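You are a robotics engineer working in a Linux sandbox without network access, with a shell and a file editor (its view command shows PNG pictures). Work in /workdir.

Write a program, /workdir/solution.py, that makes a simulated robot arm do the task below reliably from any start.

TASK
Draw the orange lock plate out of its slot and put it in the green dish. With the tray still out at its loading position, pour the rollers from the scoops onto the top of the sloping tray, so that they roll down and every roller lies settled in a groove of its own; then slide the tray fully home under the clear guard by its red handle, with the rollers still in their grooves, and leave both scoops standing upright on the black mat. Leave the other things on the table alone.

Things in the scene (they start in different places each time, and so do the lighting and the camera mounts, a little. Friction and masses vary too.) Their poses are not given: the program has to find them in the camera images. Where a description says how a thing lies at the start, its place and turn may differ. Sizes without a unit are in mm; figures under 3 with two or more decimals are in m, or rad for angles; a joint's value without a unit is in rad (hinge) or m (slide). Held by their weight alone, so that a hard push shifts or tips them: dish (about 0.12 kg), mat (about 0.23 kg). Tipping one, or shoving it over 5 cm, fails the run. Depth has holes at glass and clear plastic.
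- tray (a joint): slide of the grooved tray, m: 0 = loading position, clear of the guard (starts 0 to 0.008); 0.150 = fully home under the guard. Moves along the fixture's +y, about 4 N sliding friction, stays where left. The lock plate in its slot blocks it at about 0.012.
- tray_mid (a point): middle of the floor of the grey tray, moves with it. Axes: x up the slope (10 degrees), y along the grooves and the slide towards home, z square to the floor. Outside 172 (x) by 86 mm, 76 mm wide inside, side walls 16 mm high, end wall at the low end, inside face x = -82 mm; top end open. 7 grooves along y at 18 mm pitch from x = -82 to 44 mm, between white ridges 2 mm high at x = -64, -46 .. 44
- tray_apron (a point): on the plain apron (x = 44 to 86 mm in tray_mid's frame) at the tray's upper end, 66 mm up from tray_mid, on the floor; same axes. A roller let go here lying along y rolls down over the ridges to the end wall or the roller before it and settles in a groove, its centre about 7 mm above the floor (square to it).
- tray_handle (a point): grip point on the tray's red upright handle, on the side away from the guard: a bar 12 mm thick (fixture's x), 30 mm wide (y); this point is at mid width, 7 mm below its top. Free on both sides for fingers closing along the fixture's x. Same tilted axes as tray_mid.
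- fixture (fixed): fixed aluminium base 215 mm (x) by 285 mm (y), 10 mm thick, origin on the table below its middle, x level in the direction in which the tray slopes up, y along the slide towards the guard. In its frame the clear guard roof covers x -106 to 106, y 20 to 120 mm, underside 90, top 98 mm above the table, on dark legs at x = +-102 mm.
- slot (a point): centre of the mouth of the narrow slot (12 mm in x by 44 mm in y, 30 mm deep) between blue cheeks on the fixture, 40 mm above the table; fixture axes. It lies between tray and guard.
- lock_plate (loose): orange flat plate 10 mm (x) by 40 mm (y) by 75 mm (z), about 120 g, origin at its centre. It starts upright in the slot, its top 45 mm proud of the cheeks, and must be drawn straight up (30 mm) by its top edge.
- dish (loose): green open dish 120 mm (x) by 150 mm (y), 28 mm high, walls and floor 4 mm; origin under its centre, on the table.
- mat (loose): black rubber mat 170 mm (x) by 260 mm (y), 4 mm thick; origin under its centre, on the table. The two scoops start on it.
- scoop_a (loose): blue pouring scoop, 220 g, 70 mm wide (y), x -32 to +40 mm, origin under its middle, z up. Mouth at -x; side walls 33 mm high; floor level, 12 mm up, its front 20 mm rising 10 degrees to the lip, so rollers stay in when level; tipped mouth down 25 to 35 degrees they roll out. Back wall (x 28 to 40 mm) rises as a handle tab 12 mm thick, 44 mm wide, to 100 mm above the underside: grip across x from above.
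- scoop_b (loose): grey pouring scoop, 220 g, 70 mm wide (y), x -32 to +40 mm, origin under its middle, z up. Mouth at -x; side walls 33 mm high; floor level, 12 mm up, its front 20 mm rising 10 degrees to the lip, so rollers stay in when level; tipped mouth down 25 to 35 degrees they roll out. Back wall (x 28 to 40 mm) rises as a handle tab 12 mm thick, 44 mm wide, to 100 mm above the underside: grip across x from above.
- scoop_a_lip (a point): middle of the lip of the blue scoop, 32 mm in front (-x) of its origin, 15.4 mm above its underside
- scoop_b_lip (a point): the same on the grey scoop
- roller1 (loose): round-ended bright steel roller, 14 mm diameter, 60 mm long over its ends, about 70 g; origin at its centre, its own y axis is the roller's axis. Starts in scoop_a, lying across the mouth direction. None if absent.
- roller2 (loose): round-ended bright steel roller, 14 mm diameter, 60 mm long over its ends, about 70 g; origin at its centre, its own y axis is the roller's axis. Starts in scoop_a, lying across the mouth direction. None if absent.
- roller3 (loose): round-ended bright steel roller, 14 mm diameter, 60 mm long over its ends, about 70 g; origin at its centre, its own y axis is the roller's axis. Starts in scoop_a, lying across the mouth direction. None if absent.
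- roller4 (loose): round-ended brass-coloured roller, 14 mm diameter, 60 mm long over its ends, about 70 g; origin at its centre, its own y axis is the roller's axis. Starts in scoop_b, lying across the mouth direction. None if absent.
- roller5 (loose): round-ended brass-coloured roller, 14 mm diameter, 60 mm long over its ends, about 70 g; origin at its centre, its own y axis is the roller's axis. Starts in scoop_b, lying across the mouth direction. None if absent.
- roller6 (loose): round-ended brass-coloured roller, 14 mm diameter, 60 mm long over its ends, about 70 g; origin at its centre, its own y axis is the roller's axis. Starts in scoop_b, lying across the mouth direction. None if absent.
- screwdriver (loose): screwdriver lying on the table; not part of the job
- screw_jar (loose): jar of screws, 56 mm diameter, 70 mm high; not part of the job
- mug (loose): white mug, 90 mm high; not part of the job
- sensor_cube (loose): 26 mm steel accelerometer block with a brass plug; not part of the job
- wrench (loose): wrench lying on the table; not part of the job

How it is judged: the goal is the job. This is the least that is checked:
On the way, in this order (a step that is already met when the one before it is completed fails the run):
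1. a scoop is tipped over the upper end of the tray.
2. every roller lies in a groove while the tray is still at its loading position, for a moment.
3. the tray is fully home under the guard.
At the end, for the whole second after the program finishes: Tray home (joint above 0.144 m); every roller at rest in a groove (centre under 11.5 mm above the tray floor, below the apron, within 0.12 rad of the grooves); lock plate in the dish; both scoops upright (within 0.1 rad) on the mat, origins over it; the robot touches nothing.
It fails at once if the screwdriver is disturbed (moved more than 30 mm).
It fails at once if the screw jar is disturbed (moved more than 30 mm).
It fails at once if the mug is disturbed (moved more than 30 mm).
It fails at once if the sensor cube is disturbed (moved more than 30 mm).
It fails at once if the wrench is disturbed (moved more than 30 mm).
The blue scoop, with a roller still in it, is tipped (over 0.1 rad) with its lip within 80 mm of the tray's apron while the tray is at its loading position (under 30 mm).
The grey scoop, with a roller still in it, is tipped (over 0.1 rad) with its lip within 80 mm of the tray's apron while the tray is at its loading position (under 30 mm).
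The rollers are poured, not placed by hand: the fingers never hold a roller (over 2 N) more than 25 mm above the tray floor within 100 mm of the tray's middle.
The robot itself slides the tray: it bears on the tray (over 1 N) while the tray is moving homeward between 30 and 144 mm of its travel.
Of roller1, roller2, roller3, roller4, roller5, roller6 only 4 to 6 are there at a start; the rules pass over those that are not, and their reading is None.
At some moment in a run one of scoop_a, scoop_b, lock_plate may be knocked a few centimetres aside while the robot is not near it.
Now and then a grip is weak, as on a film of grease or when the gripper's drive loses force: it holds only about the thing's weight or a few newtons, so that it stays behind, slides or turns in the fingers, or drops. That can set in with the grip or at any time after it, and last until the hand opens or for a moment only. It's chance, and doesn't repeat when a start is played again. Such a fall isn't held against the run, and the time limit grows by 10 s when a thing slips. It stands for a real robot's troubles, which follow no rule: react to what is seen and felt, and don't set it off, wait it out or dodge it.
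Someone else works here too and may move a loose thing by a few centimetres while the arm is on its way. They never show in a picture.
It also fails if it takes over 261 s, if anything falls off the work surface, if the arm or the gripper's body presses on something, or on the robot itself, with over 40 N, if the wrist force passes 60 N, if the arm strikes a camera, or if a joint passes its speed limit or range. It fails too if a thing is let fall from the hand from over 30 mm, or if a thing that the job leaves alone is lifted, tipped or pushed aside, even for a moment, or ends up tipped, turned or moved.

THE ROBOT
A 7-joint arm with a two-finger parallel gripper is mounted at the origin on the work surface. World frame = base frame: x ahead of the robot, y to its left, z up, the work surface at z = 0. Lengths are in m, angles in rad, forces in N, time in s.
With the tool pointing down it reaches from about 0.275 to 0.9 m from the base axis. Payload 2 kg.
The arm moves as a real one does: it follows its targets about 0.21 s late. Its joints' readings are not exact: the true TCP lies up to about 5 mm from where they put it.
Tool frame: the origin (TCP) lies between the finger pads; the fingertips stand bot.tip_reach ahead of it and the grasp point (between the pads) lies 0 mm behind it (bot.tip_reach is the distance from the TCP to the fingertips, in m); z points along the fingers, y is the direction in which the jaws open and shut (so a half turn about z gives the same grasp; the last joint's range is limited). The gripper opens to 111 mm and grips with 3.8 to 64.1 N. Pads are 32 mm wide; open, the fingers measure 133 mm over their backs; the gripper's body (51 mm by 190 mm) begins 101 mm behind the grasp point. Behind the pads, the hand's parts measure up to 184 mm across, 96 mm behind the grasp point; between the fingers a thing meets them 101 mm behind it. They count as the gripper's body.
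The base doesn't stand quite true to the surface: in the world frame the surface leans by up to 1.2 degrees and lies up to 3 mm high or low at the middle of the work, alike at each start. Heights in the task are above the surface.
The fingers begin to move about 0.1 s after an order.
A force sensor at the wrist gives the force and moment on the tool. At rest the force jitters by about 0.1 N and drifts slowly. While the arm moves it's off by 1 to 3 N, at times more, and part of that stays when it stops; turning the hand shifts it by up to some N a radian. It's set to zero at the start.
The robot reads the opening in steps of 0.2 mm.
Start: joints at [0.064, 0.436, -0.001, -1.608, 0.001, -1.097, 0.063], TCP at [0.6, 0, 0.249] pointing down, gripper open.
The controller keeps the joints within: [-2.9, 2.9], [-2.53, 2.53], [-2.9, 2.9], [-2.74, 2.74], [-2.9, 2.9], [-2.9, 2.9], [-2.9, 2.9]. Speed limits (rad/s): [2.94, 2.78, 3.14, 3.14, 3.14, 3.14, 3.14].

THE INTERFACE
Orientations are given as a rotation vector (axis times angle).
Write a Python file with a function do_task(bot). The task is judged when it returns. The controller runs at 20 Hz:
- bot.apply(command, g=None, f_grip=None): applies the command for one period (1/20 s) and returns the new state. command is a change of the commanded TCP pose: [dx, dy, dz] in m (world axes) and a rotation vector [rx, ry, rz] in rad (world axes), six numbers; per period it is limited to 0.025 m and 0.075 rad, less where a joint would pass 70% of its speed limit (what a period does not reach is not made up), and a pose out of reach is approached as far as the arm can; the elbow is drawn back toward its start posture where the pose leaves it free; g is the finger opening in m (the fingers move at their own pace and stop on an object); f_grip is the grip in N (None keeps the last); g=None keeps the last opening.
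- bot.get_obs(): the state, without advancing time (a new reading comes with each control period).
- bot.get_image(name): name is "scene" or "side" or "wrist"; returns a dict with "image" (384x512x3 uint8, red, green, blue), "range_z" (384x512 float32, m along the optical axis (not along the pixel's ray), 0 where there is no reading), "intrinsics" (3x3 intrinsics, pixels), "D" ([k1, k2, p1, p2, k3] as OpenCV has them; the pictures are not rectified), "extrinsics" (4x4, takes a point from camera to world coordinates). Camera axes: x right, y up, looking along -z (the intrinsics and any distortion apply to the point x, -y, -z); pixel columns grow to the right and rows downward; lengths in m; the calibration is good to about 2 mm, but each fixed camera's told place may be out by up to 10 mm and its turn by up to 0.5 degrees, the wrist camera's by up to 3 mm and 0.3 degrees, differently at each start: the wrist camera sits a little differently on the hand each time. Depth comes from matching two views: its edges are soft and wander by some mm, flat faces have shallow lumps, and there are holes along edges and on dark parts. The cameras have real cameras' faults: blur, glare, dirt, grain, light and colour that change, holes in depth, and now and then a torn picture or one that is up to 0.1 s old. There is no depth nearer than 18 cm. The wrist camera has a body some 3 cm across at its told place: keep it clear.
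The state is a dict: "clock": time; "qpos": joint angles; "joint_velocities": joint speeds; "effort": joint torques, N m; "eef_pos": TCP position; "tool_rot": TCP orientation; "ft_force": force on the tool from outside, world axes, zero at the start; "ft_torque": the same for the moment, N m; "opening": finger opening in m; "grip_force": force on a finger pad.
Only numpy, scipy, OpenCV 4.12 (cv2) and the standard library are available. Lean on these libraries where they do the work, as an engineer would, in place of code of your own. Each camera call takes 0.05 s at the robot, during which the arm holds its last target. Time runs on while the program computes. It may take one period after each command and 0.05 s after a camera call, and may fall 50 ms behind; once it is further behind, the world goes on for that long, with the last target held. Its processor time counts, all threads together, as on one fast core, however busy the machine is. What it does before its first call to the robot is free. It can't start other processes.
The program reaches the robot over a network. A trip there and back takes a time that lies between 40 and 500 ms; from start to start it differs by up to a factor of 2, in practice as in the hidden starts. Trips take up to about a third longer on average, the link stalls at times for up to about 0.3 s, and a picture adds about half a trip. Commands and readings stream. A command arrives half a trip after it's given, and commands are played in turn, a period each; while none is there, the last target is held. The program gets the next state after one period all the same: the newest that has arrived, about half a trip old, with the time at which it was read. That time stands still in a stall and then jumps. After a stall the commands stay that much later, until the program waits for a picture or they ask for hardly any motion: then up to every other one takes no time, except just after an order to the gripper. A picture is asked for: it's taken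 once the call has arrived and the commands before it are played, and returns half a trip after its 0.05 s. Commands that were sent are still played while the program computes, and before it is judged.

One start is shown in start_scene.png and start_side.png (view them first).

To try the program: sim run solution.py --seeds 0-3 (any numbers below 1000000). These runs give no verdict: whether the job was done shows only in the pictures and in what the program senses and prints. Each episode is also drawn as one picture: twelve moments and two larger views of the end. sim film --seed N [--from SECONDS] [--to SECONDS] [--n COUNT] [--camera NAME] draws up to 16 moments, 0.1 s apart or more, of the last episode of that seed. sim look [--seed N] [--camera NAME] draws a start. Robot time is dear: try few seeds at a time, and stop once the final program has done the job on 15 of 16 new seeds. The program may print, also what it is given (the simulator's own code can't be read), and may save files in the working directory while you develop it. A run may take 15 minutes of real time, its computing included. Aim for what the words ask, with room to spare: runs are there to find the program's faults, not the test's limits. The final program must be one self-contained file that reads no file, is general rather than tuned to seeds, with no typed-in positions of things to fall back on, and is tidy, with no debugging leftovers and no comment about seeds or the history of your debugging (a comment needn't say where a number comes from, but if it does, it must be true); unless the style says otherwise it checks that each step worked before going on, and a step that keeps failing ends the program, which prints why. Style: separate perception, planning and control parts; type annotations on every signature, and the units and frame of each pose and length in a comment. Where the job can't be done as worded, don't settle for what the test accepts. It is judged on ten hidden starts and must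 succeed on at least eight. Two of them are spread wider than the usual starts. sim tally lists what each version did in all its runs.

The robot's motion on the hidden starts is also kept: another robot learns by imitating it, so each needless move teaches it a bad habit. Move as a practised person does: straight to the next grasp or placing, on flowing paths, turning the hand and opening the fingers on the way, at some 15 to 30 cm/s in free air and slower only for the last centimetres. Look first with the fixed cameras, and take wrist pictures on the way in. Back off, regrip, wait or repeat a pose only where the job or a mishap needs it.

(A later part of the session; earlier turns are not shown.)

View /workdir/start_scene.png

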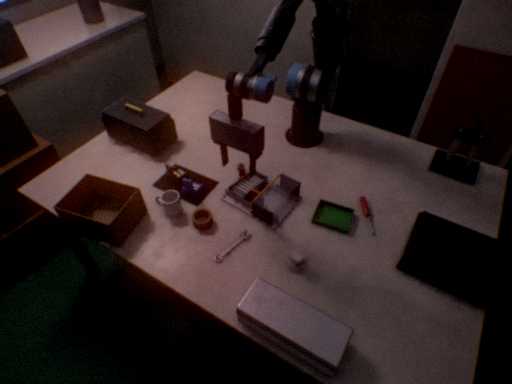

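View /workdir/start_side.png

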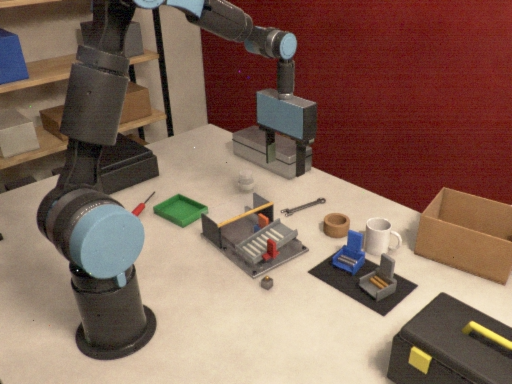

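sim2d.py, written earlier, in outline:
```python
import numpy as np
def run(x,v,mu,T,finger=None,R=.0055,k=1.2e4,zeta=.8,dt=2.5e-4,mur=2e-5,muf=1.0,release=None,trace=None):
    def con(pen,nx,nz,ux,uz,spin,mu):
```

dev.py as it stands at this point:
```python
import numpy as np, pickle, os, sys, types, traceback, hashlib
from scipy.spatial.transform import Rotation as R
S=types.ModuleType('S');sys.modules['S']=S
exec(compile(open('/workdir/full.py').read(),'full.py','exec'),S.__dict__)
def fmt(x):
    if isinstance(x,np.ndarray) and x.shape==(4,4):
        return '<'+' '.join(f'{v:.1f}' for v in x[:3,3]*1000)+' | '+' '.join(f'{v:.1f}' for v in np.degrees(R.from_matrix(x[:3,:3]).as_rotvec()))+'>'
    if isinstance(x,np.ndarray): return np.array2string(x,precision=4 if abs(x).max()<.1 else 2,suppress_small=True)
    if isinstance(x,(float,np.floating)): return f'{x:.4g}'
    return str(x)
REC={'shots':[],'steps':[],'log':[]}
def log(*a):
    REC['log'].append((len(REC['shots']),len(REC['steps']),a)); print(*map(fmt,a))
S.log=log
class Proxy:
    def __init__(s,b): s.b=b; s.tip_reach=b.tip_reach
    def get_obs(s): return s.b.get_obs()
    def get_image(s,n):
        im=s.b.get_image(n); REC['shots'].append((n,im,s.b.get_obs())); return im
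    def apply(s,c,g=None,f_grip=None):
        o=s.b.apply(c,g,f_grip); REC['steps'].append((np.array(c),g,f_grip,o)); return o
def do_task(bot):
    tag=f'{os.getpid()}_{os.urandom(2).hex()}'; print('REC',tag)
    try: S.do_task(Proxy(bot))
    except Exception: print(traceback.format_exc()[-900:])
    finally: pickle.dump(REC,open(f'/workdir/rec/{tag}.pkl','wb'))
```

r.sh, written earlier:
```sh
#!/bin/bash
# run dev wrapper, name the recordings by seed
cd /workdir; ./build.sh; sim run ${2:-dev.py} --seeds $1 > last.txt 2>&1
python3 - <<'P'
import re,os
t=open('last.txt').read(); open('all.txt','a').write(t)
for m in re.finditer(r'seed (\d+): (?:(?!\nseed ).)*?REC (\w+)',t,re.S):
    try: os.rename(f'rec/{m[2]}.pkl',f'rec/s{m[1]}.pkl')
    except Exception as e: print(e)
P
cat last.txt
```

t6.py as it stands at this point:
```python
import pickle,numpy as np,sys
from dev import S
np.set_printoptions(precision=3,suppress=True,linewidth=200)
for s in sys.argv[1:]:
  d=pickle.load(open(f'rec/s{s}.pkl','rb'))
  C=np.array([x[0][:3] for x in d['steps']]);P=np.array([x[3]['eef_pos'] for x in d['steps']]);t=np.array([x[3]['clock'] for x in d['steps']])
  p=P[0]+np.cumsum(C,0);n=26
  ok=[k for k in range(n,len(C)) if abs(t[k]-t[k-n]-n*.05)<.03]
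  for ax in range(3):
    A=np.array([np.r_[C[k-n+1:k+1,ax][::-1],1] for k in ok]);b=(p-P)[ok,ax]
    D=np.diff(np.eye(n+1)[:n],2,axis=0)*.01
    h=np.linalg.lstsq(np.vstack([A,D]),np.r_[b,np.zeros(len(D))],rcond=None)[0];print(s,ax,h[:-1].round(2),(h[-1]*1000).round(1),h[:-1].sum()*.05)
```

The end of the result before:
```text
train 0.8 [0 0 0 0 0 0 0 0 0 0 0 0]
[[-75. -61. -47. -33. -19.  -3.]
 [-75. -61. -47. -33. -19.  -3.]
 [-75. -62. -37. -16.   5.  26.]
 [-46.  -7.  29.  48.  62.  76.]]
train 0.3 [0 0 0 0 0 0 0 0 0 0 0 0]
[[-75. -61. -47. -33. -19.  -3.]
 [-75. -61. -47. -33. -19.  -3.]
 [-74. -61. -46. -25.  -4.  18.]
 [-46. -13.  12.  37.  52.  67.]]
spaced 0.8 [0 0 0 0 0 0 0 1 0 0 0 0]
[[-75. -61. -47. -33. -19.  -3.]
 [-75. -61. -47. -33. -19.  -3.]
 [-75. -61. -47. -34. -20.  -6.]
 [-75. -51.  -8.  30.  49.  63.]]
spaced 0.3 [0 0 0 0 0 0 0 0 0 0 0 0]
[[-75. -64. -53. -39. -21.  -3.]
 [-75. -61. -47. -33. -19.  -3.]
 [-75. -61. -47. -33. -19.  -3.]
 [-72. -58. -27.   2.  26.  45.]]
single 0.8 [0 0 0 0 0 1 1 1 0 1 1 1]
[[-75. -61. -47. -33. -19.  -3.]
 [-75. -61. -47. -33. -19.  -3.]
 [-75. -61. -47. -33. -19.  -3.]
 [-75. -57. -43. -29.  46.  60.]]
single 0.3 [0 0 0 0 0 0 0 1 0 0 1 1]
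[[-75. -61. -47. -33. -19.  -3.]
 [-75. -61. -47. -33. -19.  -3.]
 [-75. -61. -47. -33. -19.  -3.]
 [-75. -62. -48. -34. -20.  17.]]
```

```bash
cd /workdir; cat > s2.py <<'E'
from sim2d import *
np.set_printoptions(precision=0,suppress=True,linewidth=160)
mus=np.array([.15,.3,.45,.6]*3);v0=np.repeat([.05,.2,.35],4)
for zeta in (.8,.3):
  X=np.zeros((12,0))
  for n in range(1,7):
    x=np.c_[X,np.full(12,.06)];v=np.c_[X*0,-v0]
    X,Z,_=run(x,v,mus,1.6,zeta=zeta)
  print(zeta,own(X,Z).astype(int));print(X*1000)
E
OMP_NUM_THREADS=1 python3 s2.py
```

```text
0.8 [0 1 1 1 0 1 1 1 0 1 1 1]
[[-75. -61. -47. -33. -19.  -3.]
 [-75. -57. -39. -21.  -3.  15.]
 [-75. -57. -39. -21.  -3.  15.]
 [-75. -57. -39. -21.  -3.  15.]
 [-75. -61. -47. -33. -19.  -3.]
 [-75. -57. -39. -21.  -3.  15.]
 [-75. -57. -39. -21.  -3.  15.]
 [-75. -57. -39. -21.  -3.  15.]
 [-75. -61. -47. -33. -19.  -3.]
 [-75. -57. -39. -21.  -3.  15.]
 [-75. -57. -39. -21.  -3.  15.]
 [-75. -57. -39. -21.  -3.  15.]]
0.3 [0 1 1 1 0 1 1 1 0 1 1 1]
[[-75. -61. -47. -33. -19.  -3.]
 [-75. -57. -39. -21.  -3.  15.]
 [-75. -57. -39. -21.  -3.  15.]
 [-75. -57. -39. -21.  -3.  15.]
 [-75. -61. -47. -33. -19.  -3.]
 [-75. -57. -39. -21.  -3.  15.]
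 [-75. -57. -39. -21.  -3.  15.]
 [-75. -57. -39. -21.  -3.  15.]
 [-75. -61. -47. -33. -19.  -3.]
 [-75. -57. -39. -21.  -3.  15.]
 [-75. -57. -39. -21.  -3.  15.]
 [-75. -57. -39. -21.  -3.  15.]]
```

```bash
cd /workdir; cat > exp_head.py <<'E'
exec(open('/workdir/dev.py').read())
from S import *
def job(bot):
    robot=Robot(bot)
    v=robot.overview('side'); scene=survey(v); robot.slope=v.table[:2]
    robot.move([Leg(viewpoint(scene.fixture@PLATE_IN_FIXTURE,PLATE_GRIP,0.008,0.24),opening=JAWS_READY)])
    assert locate_station(robot.look(),scene)
    order=sorted(range(2),key=lambda i:-scene.scoops[i][1,3])
    legs=[]
    for i in order:
        hover=viewpoint(scene.scoops[i],SCOOP_GRIP,0.025,TRAVEL_Z)
        robot.move(legs+[Leg(hover,opening=JAWS_READY)])
        v=robot.look()
        scoop=scene.scoops[i]=locate_scoop(v,scene.scoops[i]); n=count_in_scoop(v,scoop)
        grip=scoop@SCOOP_GRIP
        robot.move(descend_to(grip,0.065)); robot.wait(.15)
        robot.grasp(0.012,45)
        over=at_height(pouring_pose(scene.tray,CARRY_TILT)@SCOOP_GRIP,TRAVEL_Z)
        legs=lift_from(grip,0.10,over)
        robot.move(legs,0.6)
        v=robot.look(); tool=robot.tool_in(v)
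        held=locate_held_scoop(v,tool@inverse(SCOOP_GRIP),scene.station())
        v.mask_out(held,SCOOP); v.valid&=v.clear; locate_tray(v,scene)
        his=inverse(held)@tool
        pour(robot,scene,his,n)
        hover=viewpoint(scoop,his,0.0,TRAVEL_Z)
        down=raised(scoop@SCOOP_GRIP,0.001)
        if i==order[1]:
            robot.move([Leg(raised(robot.target,0.03),BRISK),Leg(at_height(over,TRAVEL_Z))]); locate_tray(robot.look(),scene); return
        robot.move([Leg(raised(robot.target,0.03),BRISK),Leg(at_height(over,TRAVEL_Z-.01)),Leg(hover)]+descend_to(down,0.10))
        robot.wait(.15)
        robot.release(JAWS_READY)
        legs=[Leg(raised(down,0.07),BRISK)]
S.do_task=job
E
cat > exp1.py <<'E'
exec(open('/workdir/exp_head.py').read())
def pour(robot,scene,his,n):
    P=lambda d:pouring_pose(scene.tray,np.radians(d))@his
    robot.move([Leg(raised(P(-4),.028),BRISK),Leg(P(1),SLOW),Leg(P(4),SLOW,np.radians(5))],.35)
    log('ramp start',robot.state['clock'])
    robot.move([Leg(P(d),SLOW,np.radians(1.5)) for d in (8,11,14)],.2)
    robot.wait(.7)
E
./r.sh 2-2 exp1.py >o1; ./r.sh 4-4 exp1.py > o2; cat o1 o2| grep -E "seed|peaks|ramp|held|in scoop|Error"; python3 trayv.py 2 4
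```

View /workdir/pics/a.png

```text
seed 2: ran (51.31 s, 0.97 s of it while the program computed)
  peaks (forces smoothed over 0.04 s; joint_speed as a share of its limit): {'wrist_N': 16.67, 'joint_speed': 0.55}; upsets: ['dish was moved 19 mm at 7.6 s', 'lock_plate knocked at 46.0 s']
    in scoop 988 2.842
    held 0.9851 <-1.5 0.3 -1.1 | 0.0 0.5 -0.1>
    in scoop 1879 2.667
    held 0.9958 <-0.3 0.1 0.1 | -0.1 0.9 -0.3>
    in scoop 1837 0
    in scoop 994 2.845
    held 0.9889 <-1.6 1.0 -1.4 | 0.3 0.5 0.0>
    in scoop 1875 2.656
    held 0.9922 <-0.3 -0.0 -0.0 | -0.3 0.8 -0.0>
    in scoop 1844 0
seed 2 drawn, picture: /workdir/pics/film_8_2.png
seed 4: ran (52.12 s, 0.86 s of it while the program computed)
  peaks (forces smoothed over 0.04 s; joint_speed as a share of its limit): {'wrist_N': 18.54, 'joint_speed': 0.57}
    in scoop 974 2.731
    held 0.9737 <-1.1 -0.2 -0.6 | -0.1 0.1 -0.1>
    in scoop 1860 2.587
    held 0.9932 <0.0 0.0 -0.1 | -0.1 0.7 0.0>
    in scoop 1834 0
    in scoop 925 1.09
    held 0.9844 <-1.2 -0.1 -0.8 | -0.5 0.3 -0.0>
    in scoop 1819 0.2529
    held 0.9978 <-0.0 -0.2 0.0 | -0.7 1.3 -0.2>
    in scoop 1842 0
seed 4 drawn, picture: /workdir/pics/film_9_4.png
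Traceback (most recent call last):
  File "/workdir/trayv.py", line 12, in <module>
    d=pickle.load(open(f'rec/s{a}.pkl','rb'))
                  ~~~~^^^^^^^^^^^^^^^^^^^^^^
FileNotFoundError: [Errno 2] No such file or directory: 'rec/s4.pkl'
```

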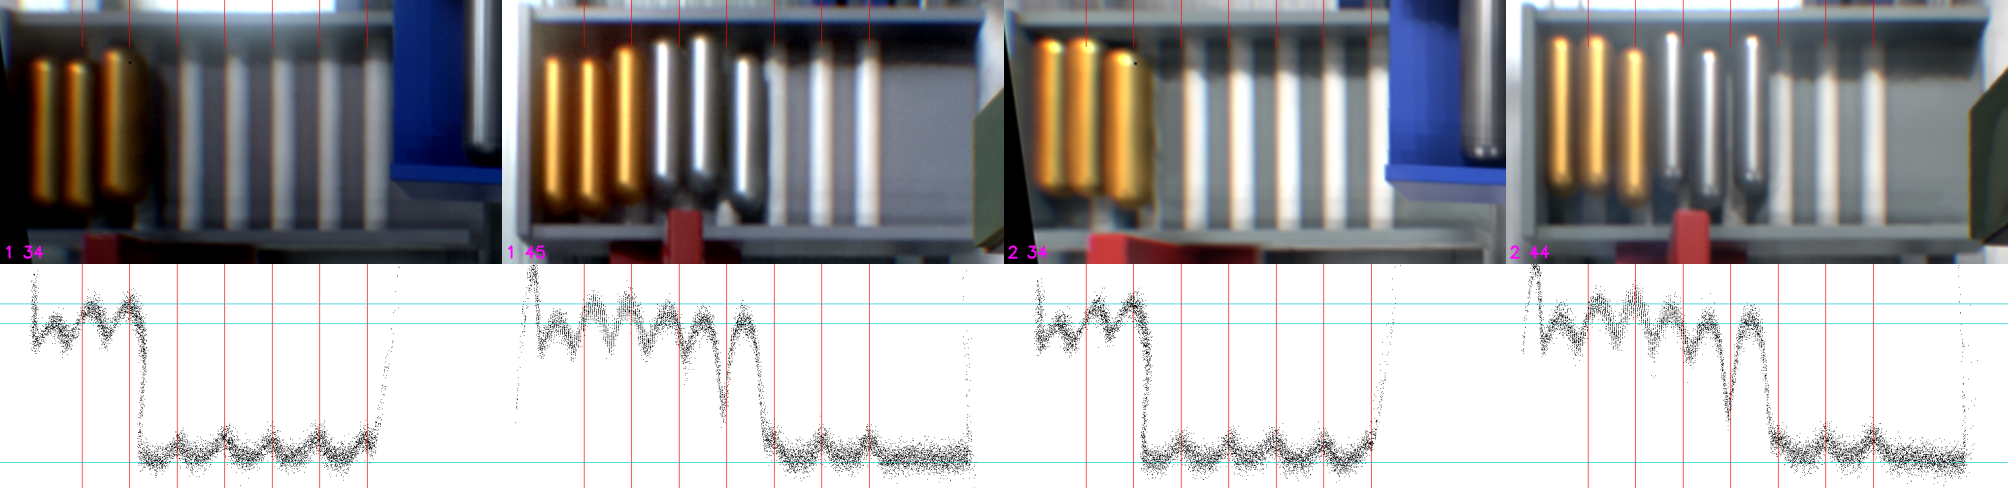

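```bash
cd /workdir; sed -i 's/^from S import \*$/_dt=do_task\nfrom S import *\ndo_task=_dt/' exp_head.py; ./r.sh 3-4 exp1.py | grep -E "seed|peaks|ramp|held|in scoop|Error"; python3 trayv.py 3 4
```

View /workdir/pics/a.png

```text
seed 3: ran (40.47 s, 0.74 s of it while the program computed)
  peaks (forces smoothed over 0.04 s; joint_speed as a share of its limit): {'wrist_N': 5.44, 'joint_speed': 0.43}
    in scoop 993 2.751
    held 0.9812 <-0.7 -0.3 0.3 | -0.2 0.8 0.1>
    ramp start 11.24
    in scoop 957 2.771
    held 0.986 <-0.9 -0.2 -0.4 | -0.2 1.3 0.2>
    ramp start 30.07
seed 4: ran (41.38 s, 0.75 s of it while the program computed)
  peaks (forces smoothed over 0.04 s; joint_speed as a share of its limit): {'wrist_N': 18.84, 'joint_speed': 0.44}
    in scoop 984 2.724
    held 0.9906 <-1.2 0.3 0.0 | 0.0 1.0 -0.3>
    ramp start 11.88
    in scoop 888 1.059
    held 0.9918 <-1.2 -0.2 -0.2 | -0.2 0.9 0.0>
    ramp start 31
seed 3 drawn, picture: /workdir/pics/film_11_3.png
seed 4 drawn, picture: /workdir/pics/film_11_4.png
```

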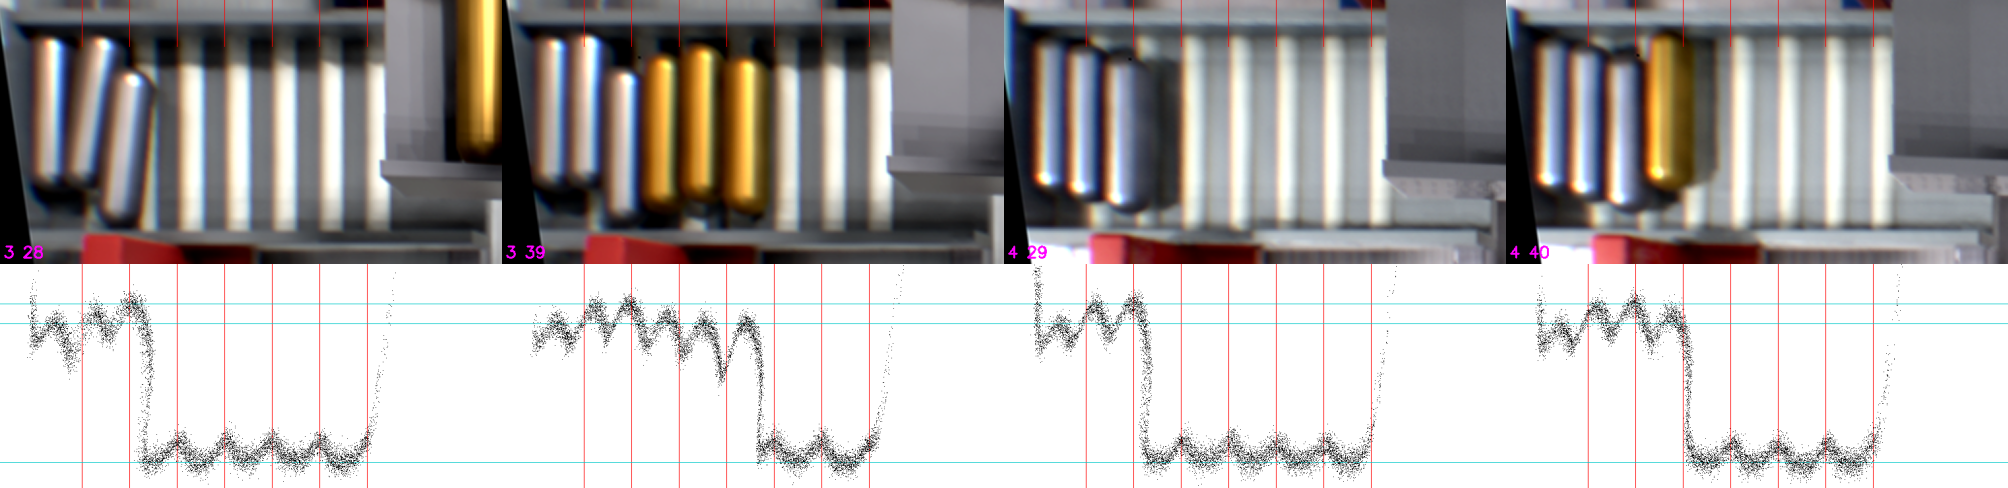

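```bash
cd /workdir; cat > ftplot.py <<'E'
import pickle,numpy as np,sys,cv2
from dev import S,R
rows=[]
for a in sys.argv[1:]:
  s,t0,t1=a.split(':');t0=float(t0);t1=float(t1)
  d=pickle.load(open(f'rec/s{s}.pkl','rb'));O=[x[3] for x in d['steps'] if t0<=x[3]['clock']<=t1]
  I=np.full((360,1600,3),255,np.uint8);t=np.array([o['clock'] for o in O]);X=(t-t0)/(t1-t0)*1600
  for k in np.arange(np.ceil(t0*2)/2,t1,.5): cv2.line(I,(int((k-t0)/(t1-t0)*1600),0),(int((k-t0)/(t1-t0)*1600),360),(220,220,220));cv2.putText(I,f'{k}',(int((k-t0)/(t1-t0)*1600),12),0,.4,(0,0,0))
  for y in range(0,360,30): cv2.line(I,(0,y),(1600,y),(230,230,230))
  fz=np.array([o['ft_force'][2] for o in O]);ty=np.array([o['ft_torque'][1] for o in O]);tl=np.degrees([np.arccos(-R.from_rotvec(o['tool_rot']).as_matrix()[2,2]) for o in O])
  for Y,c in ((270-(fz-np.median(fz[:10]))*60,(255,0,0)),(180-(ty-np.median(ty[:10]))*600,(0,150,0)),(360-tl*15,(0,0,255))): cv2.polylines(I,[np.c_[X,Y].astype(np.int32)],False,c,1,cv2.LINE_AA)
  rows.append(I)
cv2.imwrite('pics/a.png',np.vstack(rows))
E
python3 ftplot.py 3:10.5:19 3:29.5:38 4:11:19.5 4:30.5:39; sim film --seed 3 --from 13 --to 17.5 --n 16 --camera wrist
```

View /workdir/pics/a.png

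```text
picture: /workdir/pics/part_1_3.png
```

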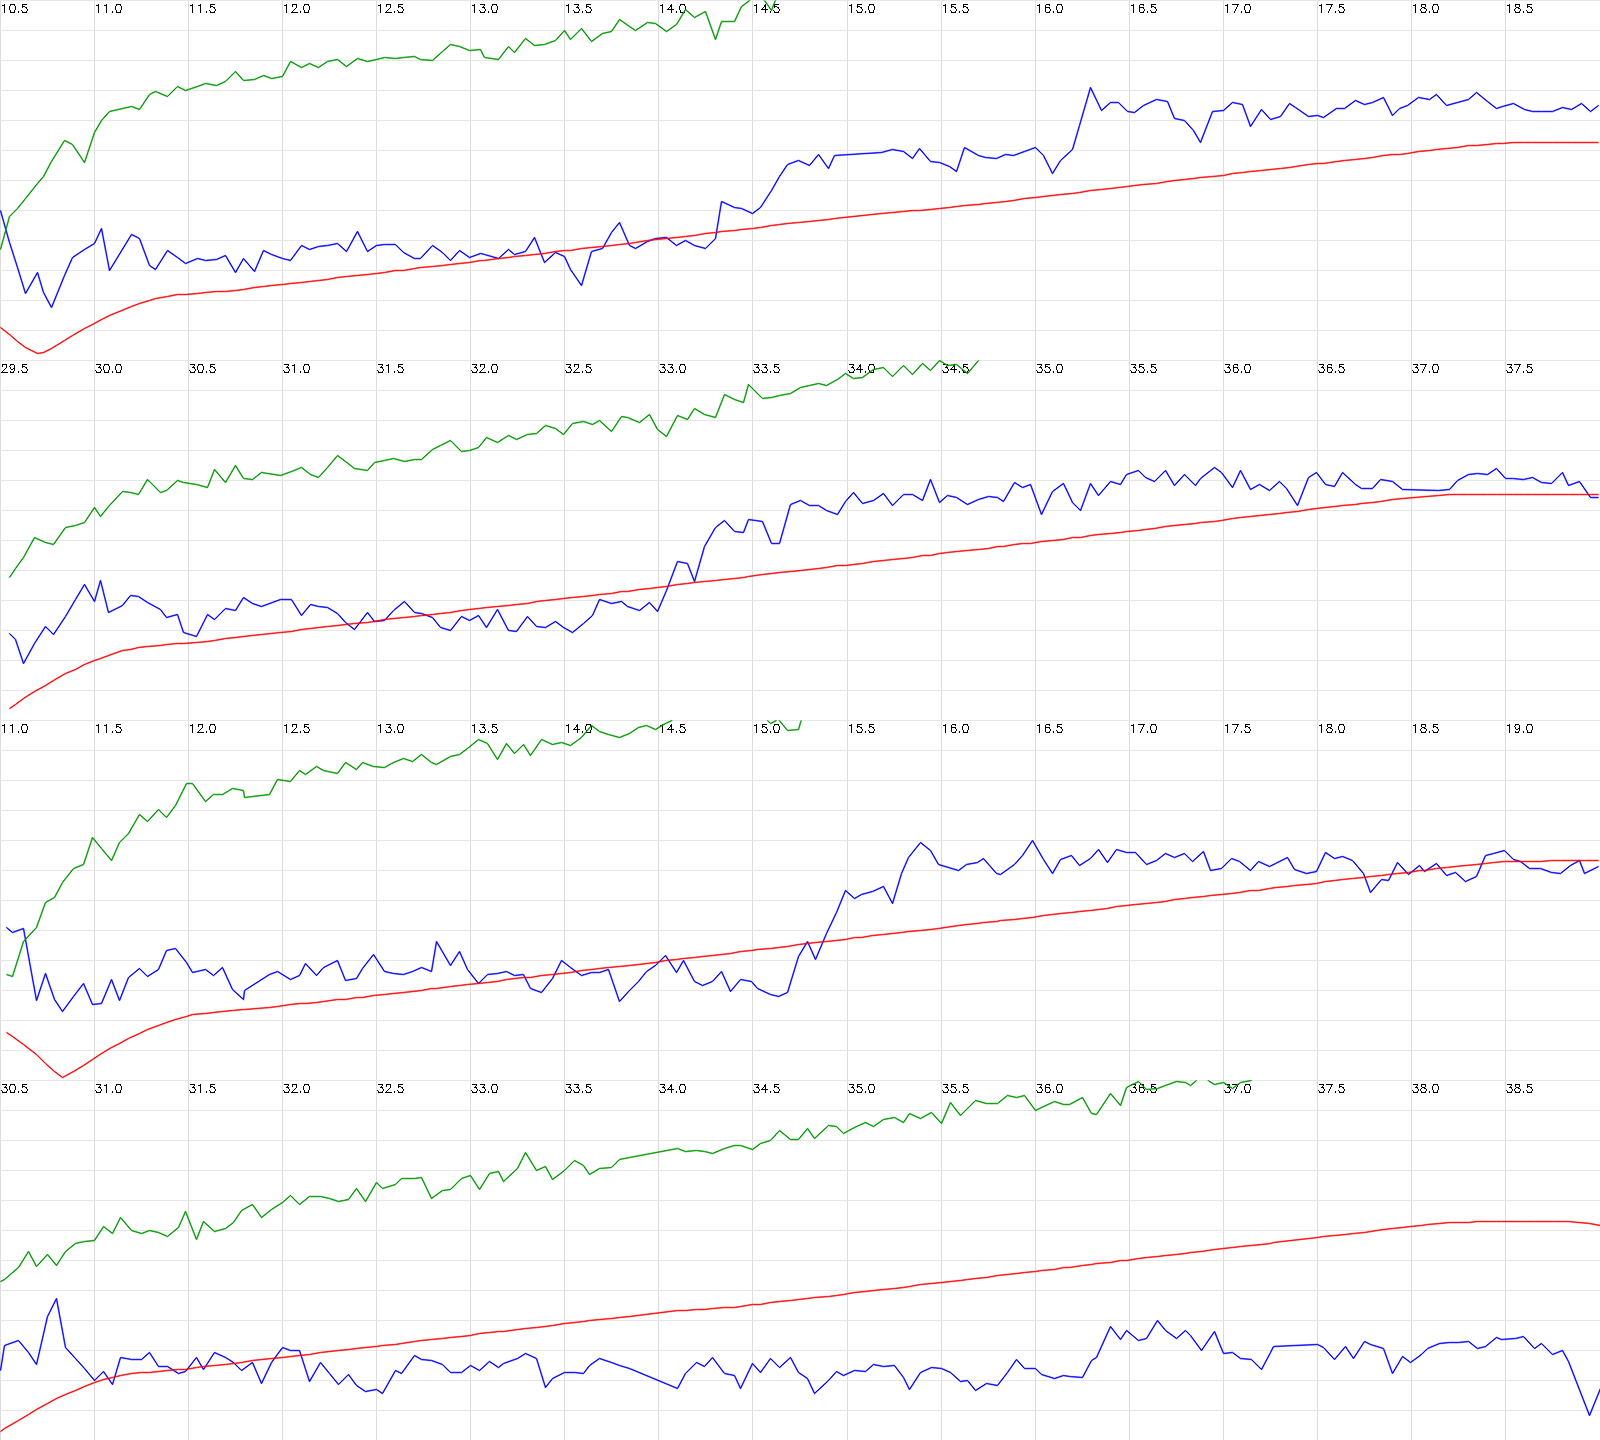

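```bash
cd /workdir; cat > s3.py <<'E'
from sim2d import *
import sys
from multiprocessing import Pool
np.set_printoptions(precision=2,suppress=True,linewidth=200)
class Fin:
    def __init__(s,pts,ts,ex,ez,alpha,W):
        s.t=np.arange(0,ts[-1]+1.5,.002);h=np.hanning(150);h/=h.sum()
        s.p=[np.convolve(np.pad(np.interp(s.t,ts,np.array(pts)[:,i]/1000),(149,0),'edge'),h,'valid') for i in (0,1)]
        s.ex,s.ez,s.alpha,s.W=ex,ez,alpha+ex*0,W
    def __call__(s,t): i=int(t/.002); return s.p[0][i]+s.ex,s.p[1][i]+s.ez
EX=np.array([-2,0,2]);EZ=np.array([-3,-1.5,0,1.5,3]);MU=np.array([.15,.3,.5]);NN=np.array([4,5,6])
def ev(a):
    al,W,pts,ts,muf=a
    ez,ex,mu,n=[q.ravel() for q in np.meshgrid(EZ/1000,EX/1000,MU,NN,indexing='ij')]
    x=np.tile([-.075,-.0611,-.0471,-.0332,-.0192,-.0034],(len(n),1));x[n<6,5]=3.1;x[n<5,4]=3.
    X,Z,pk=run(x,x*0,mu,ts[-1]+1.0,Fin(pts,ts,ex,ez,np.radians(al),W),muf=muf)
    ok=own(X,Z).reshape(5,3,3,3);pk=pk.reshape(5,-1)
    return f"{a}\n  all {ok.mean():.2f} ez {ok.mean((1,2,3))} ex {ok.mean((0,2,3))} mu {ok.mean((0,1,3))} n {ok.mean((0,1,2))} peak {pk.max(1).round()} maxz {Z.max()*1000:.0f}"
if __name__=='__main__':
  C=[]
  for al in (20,30,40):
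    for zb,xe in ((5,-40),(7,-38)):
      for W in (.022,.011):
        x0=-54+(45-al)*.04
        C.append((al,W,[(x0,20),(x0,12),(-44,zb),(xe,zb+1),(-46,14),(-46,22)],[0,.3,.9,1.2,1.9,2.1],1.0))
  for s in Pool(4).map(ev,C): print(s)
E
time OMP_NUM_THREADS=1 python3 s3.py
```

```text
(20, 0.022, [(-53.0, 20), (-53.0, 12), (-44, 5), (-40, 6), (-46, 14), (-46, 22)], [0, 0.3, 0.9, 1.2, 1.9, 2.1], 1.0)
  all 0.56 ez [0.67 0.56 0.56 0.56 0.44] ex [0.42 0.58 0.67] mu [0.56 0.56 0.56] n [0.   0.98 0.69] peak [32. 28. 28. 28. 27.] maxz 21
(20, 0.011, [(-53.0, 20), (-53.0, 12), (-44, 5), (-40, 6), (-46, 14), (-46, 22)], [0, 0.3, 0.9, 1.2, 1.9, 2.1], 1.0)
  all 0.54 ez [0.63 0.52 0.56 0.56 0.44] ex [0.38 0.58 0.67] mu [0.53 0.56 0.53] n [0.   0.98 0.64] peak [27. 28. 28. 28. 27.] maxz 21
(20, 0.022, [(-53.0, 20), (-53.0, 12), (-44, 7), (-38, 8), (-46, 14), (-46, 22)], [0, 0.3, 0.9, 1.2, 1.9, 2.1], 1.0)
  all 0.61 ez [0.67 0.63 0.63 0.56 0.56] ex [0.51 0.64 0.67] mu [0.6  0.62 0.6 ] n [0.   0.98 0.84] peak [27. 28. 28. 28. 27.] maxz 21
(20, 0.011, [(-53.0, 20), (-53.0, 12), (-44, 7), (-38, 8), (-46, 14), (-46, 22)], [0, 0.3, 0.9, 1.2, 1.9, 2.1], 1.0)
  all 0.61 ez [0.67 0.63 0.63 0.56 0.56] ex [0.51 0.64 0.67] mu [0.6  0.62 0.6 ] n [0.   0.98 0.84] peak [27. 28. 28. 28. 27.] maxz 21
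(30, 0.022, [(-53.4, 20), (-53.4, 12), (-44, 5), (-40, 6), (-46, 14), (-46, 22)], [0, 0.3, 0.9, 1.2, 1.9, 2.1], 1.0)
  all 0.25 ez [0.33 0.33 0.22 0.22 0.15] ex [0.13 0.29 0.33] mu [0.27 0.24 0.24] n [0.   0.   0.76] peak [27. 28. 28. 27. 28.] maxz 9
(30, 0.011, [(-53.4, 20), (-53.4, 12), (-44, 5), (-40, 6), (-46, 14), (-46, 22)], [0, 0.3, 0.9, 1.2, 1.9, 2.1], 1.0)
  all 0.25 ez [0.33 0.33 0.22 0.22 0.15] ex [0.13 0.29 0.33] mu [0.27 0.24 0.24] n [0.   0.   0.76] peak [27. 28. 28. 27. 28.] maxz 9
(30, 0.022, [(-53.4, 20), (-53.4, 12), (-44, 7), (-38, 8), (-46, 14), (-46, 22)], [0, 0.3, 0.9, 1.2, 1.9, 2.1], 1.0)
  all 0.29 ez [0.33 0.33 0.33 0.22 0.22] ex [0.2  0.33 0.33] mu [0.29 0.29 0.29] n [0.   0.   0.87] peak [27. 28. 28. 27. 28.] maxz 9
(30, 0.011, [(-53.4, 20), (-53.4, 12), (-44, 7), (-38, 8), (-46, 14), (-46, 22)], [0, 0.3, 0.9, 1.2, 1.9, 2.1], 1.0)
  all 0.29 ez [0.33 0.33 0.33 0.22 0.22] ex [0.2  0.33 0.33] mu [0.29 0.29 0.29] n [0.   0.   0.87] peak [27. 28. 28. 27. 28.] maxz 9
(40, 0.022, [(-53.8, 20), (-53.8, 12), (-44, 5), (-40, 6), (-46, 14), (-46, 22)], [0, 0.3, 0.9, 1.2, 1.9, 2.1], 1.0)
  all 0.29 ez [0.33 0.33 0.33 0.22 0.22] ex [0.2  0.33 0.33] mu [0.29 0.29 0.29] n [0.   0.   0.87] peak [26. 26. 26. 26. 27.] maxz 9
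(40, 0.011, [(-53.8, 20), (-53.8, 12), (-44, 5), (-40, 6), (-46, 14), (-46, 22)], [0, 0.3, 0.9, 1.2, 1.9, 2.1], 1.0)
  all 0.29 ez [0.33 0.33 0.33 0.22 0.22] ex [0.2  0.33 0.33] mu [0.29 0.29 0.29] n [0.   0.   0.87] peak [26. 26. 26. 26. 27.] maxz 9
(40, 0.022, [(-53.8, 20), (-53.8, 12), (-44, 7), (-38, 8), (-46, 14), (-46, 22)], [0, 0.3, 0.9, 1.2, 1.9, 2.1], 1.0)
  all 0.29 ez [0.33 0.33 0.33 0.22 0.22] ex [0.2  0.33 0.33] mu [0.29 0.29 0.29] n [0.   0.   0.87] peak [26. 26. 26. 26. 27.] maxz 9
(40, 0.011, [(-53.8, 20), (-53.8, 12), (-44, 7), (-38, 8), (-46, 14), (-46, 22)], [0, 0.3, 0.9, 1.2, 1.9, 2.1], 1.0)
  all 0.29 ez [0.33 0.33 0.33 0.22 0.22] ex [0.2  0.33 0.33] mu [0.29 0.29 0.29] n [0.   0.   0.87] peak [26. 26. 26. 26. 27.] maxz 9

real	0m26.801s
user	1m43.468s
sys	0m0.121s
```

```bash
cd /workdir; sed -i 's/x\[n<6,5\]=3.1;x\[n<5,4\]=3\./x[n<6,5]=12.;x[n<5,4]=11./' s3.py; sed -i 's/peak=np.maximum(peak,np.hypot(6e3.*$/peak=np.maximum(peak,np.hypot(Gx,Gz))/' sim2d.py; time OMP_NUM_THREADS=1 python3 s3.py
```

```text
(20, 0.022, [(-53.0, 20), (-53.0, 12), (-44, 5), (-40, 6), (-46, 14), (-46, 22)], [0, 0.3, 0.9, 1.2, 1.9, 2.1], 1.0)
  all 0.90 ez [1.   0.93 0.89 0.89 0.78] ex [0.76 0.93 1.  ] mu [0.91 0.89 0.89] n [1.   1.   0.69] peak [32. 26. 20. 14.  9.] maxz 9
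(20, 0.011, [(-53.0, 20), (-53.0, 12), (-44, 5), (-40, 6), (-46, 14), (-46, 22)], [0, 0.3, 0.9, 1.2, 1.9, 2.1], 1.0)
  all 0.88 ez [0.96 0.89 0.89 0.89 0.78] ex [0.71 0.93 1.  ] mu [0.89 0.89 0.87] n [1.   1.   0.64] peak [26. 21. 16. 12.  9.] maxz 9
(20, 0.022, [(-53.0, 20), (-53.0, 12), (-44, 7), (-38, 8), (-46, 14), (-46, 22)], [0, 0.3, 0.9, 1.2, 1.9, 2.1], 1.0)
  all 0.95 ez [1.   1.   0.96 0.89 0.89] ex [0.84 1.   1.  ] mu [0.96 0.96 0.93] n [1.   1.   0.84] peak [24. 18. 13.  7.  5.] maxz 9
(20, 0.011, [(-53.0, 20), (-53.0, 12), (-44, 7), (-38, 8), (-46, 14), (-46, 22)], [0, 0.3, 0.9, 1.2, 1.9, 2.1], 1.0)
  all 0.95 ez [1.   1.   0.96 0.89 0.89] ex [0.84 1.   1.  ] mu [0.96 0.96 0.93] n [1.   1.   0.84] peak [22. 17. 12.  7.  5.] maxz 9
(30, 0.022, [(-53.4, 20), (-53.4, 12), (-44, 5), (-40, 6), (-46, 14), (-46, 22)], [0, 0.3, 0.9, 1.2, 1.9, 2.1], 1.0)
  all 0.92 ez [1.   1.   0.89 0.89 0.81] ex [0.8  0.96 1.  ] mu [0.93 0.91 0.91] n [1.   1.   0.76] peak [19. 15. 10.  5.  5.] maxz 9
(30, 0.011, [(-53.4, 20), (-53.4, 12), (-44, 5), (-40, 6), (-46, 14), (-46, 22)], [0, 0.3, 0.9, 1.2, 1.9, 2.1], 1.0)
  all 0.92 ez [1.   1.   0.89 0.89 0.81] ex [0.8  0.96 1.  ] mu [0.93 0.91 0.91] n [1.   1.   0.76] peak [17. 13.  9.  5.  5.] maxz 9
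(30, 0.022, [(-53.4, 20), (-53.4, 12), (-44, 7), (-38, 8), (-46, 14), (-46, 22)], [0, 0.3, 0.9, 1.2, 1.9, 2.1], 1.0)
  all 0.96 ez [1.   1.   1.   0.89 0.89] ex [0.87 1.   1.  ] mu [0.96 0.96 0.96] n [1.   1.   0.87] peak [15. 10.  6.  4.  5.] maxz 9
(30, 0.011, [(-53.4, 20), (-53.4, 12), (-44, 7), (-38, 8), (-46, 14), (-46, 22)], [0, 0.3, 0.9, 1.2, 1.9, 2.1], 1.0)
  all 0.96 ez [1.   1.   1.   0.89 0.89] ex [0.87 1.   1.  ] mu [0.96 0.96 0.96] n [1.   1.   0.87] peak [15. 10.  6.  4.  5.] maxz 9
(40, 0.022, [(-53.8, 20), (-53.8, 12), (-44, 5), (-40, 6), (-46, 14), (-46, 22)], [0, 0.3, 0.9, 1.2, 1.9, 2.1], 1.0)
  all 0.96 ez [1.   1.   1.   0.89 0.89] ex [0.87 1.   1.  ] mu [0.96 0.96 0.96] n [1.   1.   0.87] peak [12.  9.  6.  6.  5.] maxz 9
(40, 0.011, [(-53.8, 20), (-53.8, 12), (-44, 5), (-40, 6), (-46, 14), (-46, 22)], [0, 0.3, 0.9, 1.2, 1.9, 2.1], 1.0)
  all 0.96 ez [1.   1.   1.   0.89 0.89] ex [0.87 1.   1.  ] mu [0.96 0.96 0.96] n [1.   1.   0.87] peak [12.  9.  6.  6.  5.] maxz 9
(40, 0.022, [(-53.8, 20), (-53.8, 12), (-44, 7), (-38, 8), (-46, 14), (-46, 22)], [0, 0.3, 0.9, 1.2, 1.9, 2.1], 1.0)
  all 0.96 ez [1.   1.   1.   0.89 0.89] ex [0.87 1.   1.  ] mu [0.96 0.96 0.96] n [1.   1.   0.87] peak [12.  8.  6.  5.  5.] maxz 9
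(40, 0.011, [(-53.8, 20), (-53.8, 12), (-44, 7), (-38, 8), (-46, 14), (-46, 22)], [0, 0.3, 0.9, 1.2, 1.9, 2.1], 1.0)
  all 0.96 ez [1.   1.   1.   0.89 0.89] ex [0.87 1.   1.  ] mu [0.96 0.96 0.96] n [1.   1.   0.87] peak [12.  8.  6.  5.  5.] maxz 9

real	0m25.266s
user	1m36.502s
sys	0m0.127s
```

```bash
cd /workdir; cat > s4.py <<'E'
import s3
from s3 import *
s3.EX=np.array([-3,0,3]);s3.EZ=np.array([-4,-2,0,2,4])
if __name__=='__main__':
  C=[]
  for al in (25,35):
    for x0 in (-54,-52):
     for zb,xe in ((7,-36),(7,-34),(8.5,-34)):
        C.append((al,.018,[(x0,20),(x0,12.5),(-44,zb),(xe,zb+1),(xe,zb+1),(-46,14),(-46,22)],[0,.3,.8,1.2,1.35,2.1,2.3],1.0))
  for s in Pool(4).map(ev,C): print(s)
E
time OMP_NUM_THREADS=1 python3 s4.py
```

```text
(25, 0.018, [(-54, 20), (-54, 12.5), (-44, 7), (-36, 8), (-36, 8), (-46, 14), (-46, 22)], [0, 0.3, 0.8, 1.2, 1.35, 2.1, 2.3], 1.0)
  all 0.91 ez [1.   1.   1.   1.   0.56] ex [0.93 1.   0.8 ] mu [0.91 0.91 0.91] n [0.93 0.93 0.87] peak [24. 17. 10.  5.  8.] maxz 15
(25, 0.018, [(-54, 20), (-54, 12.5), (-44, 7), (-34, 8), (-34, 8), (-46, 14), (-46, 22)], [0, 0.3, 0.8, 1.2, 1.35, 2.1, 2.3], 1.0)
  all 0.87 ez [0.89 0.96 1.   0.93 0.59] ex [0.96 1.   0.67] mu [0.91 0.87 0.84] n [0.89 0.84 0.89] peak [24. 17. 10.  5.  9.] maxz 15
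(25, 0.018, [(-54, 20), (-54, 12.5), (-44, 8.5), (-34, 9.5), (-34, 9.5), (-46, 14), (-46, 22)], [0, 0.3, 0.8, 1.2, 1.35, 2.1, 2.3], 1.0)
  all 0.86 ez [0.93 1.   0.93 1.   0.44] ex [0.93 0.93 0.71] mu [0.89 0.84 0.84] n [0.89 0.89 0.8 ] peak [21. 14.  7.  6.  7.] maxz 9
(25, 0.018, [(-52, 20), (-52, 12.5), (-44, 7), (-36, 8), (-36, 8), (-46, 14), (-46, 22)], [0, 0.3, 0.8, 1.2, 1.35, 2.1, 2.3], 1.0)
  all 0.89 ez [1.   1.   1.   0.85 0.59] ex [0.93 1.   0.73] mu [0.93 0.87 0.87] n [0.96 0.89 0.82] peak [24. 16.  9. 13.  7.] maxz 15
(25, 0.018, [(-52, 20), (-52, 12.5), (-44, 7), (-34, 8), (-34, 8), (-46, 14), (-46, 22)], [0, 0.3, 0.8, 1.2, 1.35, 2.1, 2.3], 1.0)
  all 0.85 ez [0.89 0.96 1.   0.78 0.63] ex [0.96 1.   0.6 ] mu [0.93 0.82 0.8 ] n [0.91 0.8  0.84] peak [23. 16.  9. 13.  9.] maxz 15
(25, 0.018, [(-52, 20), (-52, 12.5), (-44, 8.5), (-34, 9.5), (-34, 9.5), (-46, 14), (-46, 22)], [0, 0.3, 0.8, 1.2, 1.35, 2.1, 2.3], 1.0)
  all 0.79 ez [0.93 1.   0.93 0.78 0.33] ex [0.93 0.87 0.58] mu [0.82 0.78 0.78] n [0.89 0.76 0.73] peak [19. 12.  9. 11. 11.] maxz 15
(35, 0.018, [(-54, 20), (-54, 12.5), (-44, 7), (-36, 8), (-36, 8), (-46, 14), (-46, 22)], [0, 0.3, 0.8, 1.2, 1.35, 2.1, 2.3], 1.0)
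  all 0.89 ez [0.89 1.   1.   1.   0.56] ex [0.93 1.   0.73] mu [0.89 0.89 0.89] n [0.93 0.87 0.87] peak [18. 12.  6.  5.  8.] maxz 9
(35, 0.018, [(-54, 20), (-54, 12.5), (-44, 7), (-34, 8), (-34, 8), (-46, 14), (-46, 22)], [0, 0.3, 0.8, 1.2, 1.35, 2.1, 2.3], 1.0)
  all 0.83 ez [0.81 0.74 1.   1.   0.59] ex [0.96 0.93 0.6 ] mu [0.87 0.82 0.8 ] n [0.87 0.8  0.82] peak [18. 12.  6.  5.  9.] maxz 9
(35, 0.018, [(-54, 20), (-54, 12.5), (-44, 8.5), (-34, 9.5), (-34, 9.5), (-46, 14), (-46, 22)], [0, 0.3, 0.8, 1.2, 1.35, 2.1, 2.3], 1.0)
  all 0.85 ez [0.85 0.96 1.   1.   0.44] ex [0.93 0.93 0.69] mu [0.87 0.87 0.82] n [0.93 0.84 0.78] peak [17. 10.  5.  6.  7.] maxz 9
(35, 0.018, [(-52, 20), (-52, 12.5), (-44, 7), (-36, 8), (-36, 8), (-46, 14), (-46, 22)], [0, 0.3, 0.8, 1.2, 1.35, 2.1, 2.3], 1.0)
  all 0.86 ez [0.89 1.   1.   0.85 0.56] ex [0.93 1.   0.64] mu [0.89 0.84 0.84] n [0.93 0.82 0.82] peak [14.  9.  9. 13.  7.] maxz 15
(35, 0.018, [(-52, 20), (-52, 12.5), (-44, 7), (-34, 8), (-34, 8), (-46, 14), (-46, 22)], [0, 0.3, 0.8, 1.2, 1.35, 2.1, 2.3], 1.0)
  all 0.80 ez [0.81 0.74 1.   0.85 0.59] ex [0.96 0.93 0.51] mu [0.87 0.78 0.76] n [0.87 0.76 0.78] peak [14.  9.  9. 13.  9.] maxz 15
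(35, 0.018, [(-52, 20), (-52, 12.5), (-44, 8.5), (-34, 9.5), (-34, 9.5), (-46, 14), (-46, 22)], [0, 0.3, 0.8, 1.2, 1.35, 2.1, 2.3], 1.0)
  all 0.79 ez [0.85 0.96 1.   0.78 0.33] ex [0.93 0.87 0.56] mu [0.8  0.8  0.76] n [0.93 0.71 0.71] peak [13.  9.  9. 11. 11.] maxz 15

real	0m27.660s
user	1m44.838s
sys	0m0.099s
```

```bash
cd /workdir; cat > t7.py <<'E'
from dev import *
from S import *
import glob
S.log=lambda *a:None
np.set_printoptions(precision=2,suppress=True)
def stat(v,shape):
    m=np.isfinite(v.render(shape)[0]); c=v.balanced_colour()
    return m,c
for f in sorted(glob.glob('data/*.pkl')):
  d=pickle.load(open(f,'rb'))
  for n in ('side','scene','w'):
    v=View(d[n],1,.004) if n!='w' else View(d['shots'][0][0],2,.001,np.array([-.0065,.0055]))
    F,s=match_heights(v,STATION_TEMPLATE,.01,WORK_CENTRE,np.array([.25,.35]),fan(0,18,6));F,_=fit_shape(v,STATION,F)
    c=v.balanced_colour();out=f'{n:6}'
    for nm,sh in (('plate',placed(F@PLATE_IN_FIXTURE,[box((-4,4),(-15,15),(10,35))])),('handle',placed(F@TRAY_IN_FIXTURE,[box((-34,-25),(-65,-48),(20,45))])),('bar',placed(F,[box((-60,0),(21,24),(95,98))]))):
      q=c[np.isfinite(v.render(sh)[0])]
      if len(q): r,g,b=np.median(q,0); out+=f' {nm} r{r:.2f} g/r {g/r:.2f} b/r {b/r:.2f} |'
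    m=v.valid&(abs(v.height-.035)<.008)&(np.linalg.norm(v.points[...,:2]-[.77,-.13],axis=-1)<.07)
    if m.any(): r,g,b=np.median(c[m],0); out+=f' tape r{r:.2f} g/r {g/r:.2f} b/r {b/r:.2f}'
    print(out)
E
python3 t7.py
```

View /workdir/pics/film_7_2.png

```text
side   plate r0.56 g/r 0.68 b/r 0.54 | handle r0.45 g/r 0.44 b/r 0.43 | bar r0.97 g/r 0.92 b/r 0.80 | tape r0.52 g/r 0.77 b/r 0.55
scene  plate r0.40 g/r 0.21 b/r 0.00 | handle r0.22 g/r 0.00 b/r 0.00 | bar r0.61 g/r 0.80 b/r 0.51 | tape r0.48 g/r 0.53 b/r 0.09
w      plate r0.94 g/r 0.55 b/r 0.34 | handle r0.67 g/r 0.28 b/r 0.29 | bar r0.93 g/r 0.76 b/r 0.38 | tape r0.41 g/r 0.70 b/r 0.44
side   plate r0.55 g/r 0.68 b/r 0.54 | handle r0.46 g/r 0.41 b/r 0.39 | bar r0.79 g/r 0.87 b/r 0.68 | tape r0.46 g/r 0.77 b/r 0.55
scene  plate r0.66 g/r 0.31 b/r 0.00 | handle r0.36 g/r 0.00 b/r 0.00 | bar r0.70 g/r 0.85 b/r 0.57 | tape r0.56 g/r 0.63 b/r 0.29
w      plate r0.80 g/r 0.53 b/r 0.30 | handle r0.75 g/r 0.27 b/r 0.27 | bar r0.61 g/r 0.89 b/r 0.43 | tape r0.39 g/r 0.72 b/r 0.41
side   plate r0.71 g/r 0.61 b/r 0.41 | handle r0.42 g/r 0.47 b/r 0.46 | bar r0.86 g/r 0.92 b/r 0.62 | tape r0.57 g/r 0.76 b/r 0.56
scene  plate r0.11 g/r 0.00 b/r 0.00 | handle r0.00 g/r nan b/r nan | bar r0.88 g/r 0.95 b/r 0.65 | tape r0.30 g/r 0.19 b/r 0.00
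w      plate r0.94 g/r 0.56 b/r 0.31 | handle r0.09 g/r 0.00 b/r 0.00 | bar r1.30 g/r 1.00 b/r 0.71 | tape r0.45 g/r 0.66 b/r 0.36
side   plate r0.65 g/r 0.64 b/r 0.48 | handle r0.63 g/r 0.40 b/r 0.39 | bar r0.57 g/r 0.96 b/r 0.74 | tape r0.55 g/r 0.76 b/r 0.59
scene  plate r0.41 g/r 0.00 b/r 0.00 | handle r0.26 g/r 0.00 b/r 0.00 | bar r0.68 g/r 0.84 b/r 0.80 | tape r0.12 g/r 0.00 b/r 0.00
w      plate r0.82 g/r 0.47 b/r 0.22 | handle r0.71 g/r 0.20 b/r 0.19 | bar r0.00 g/r nan b/r nan | tape r0.46 g/r 0.73 b/r 0.45
/workdir/t7.py:17: RuntimeWarning: invalid value encountered in scalar divide
  if len(q): r,g,b=np.median(q,0); out+=f' {nm} r{r:.2f} g/r {g/r:.2f} b/r {b/r:.2f} |'
```

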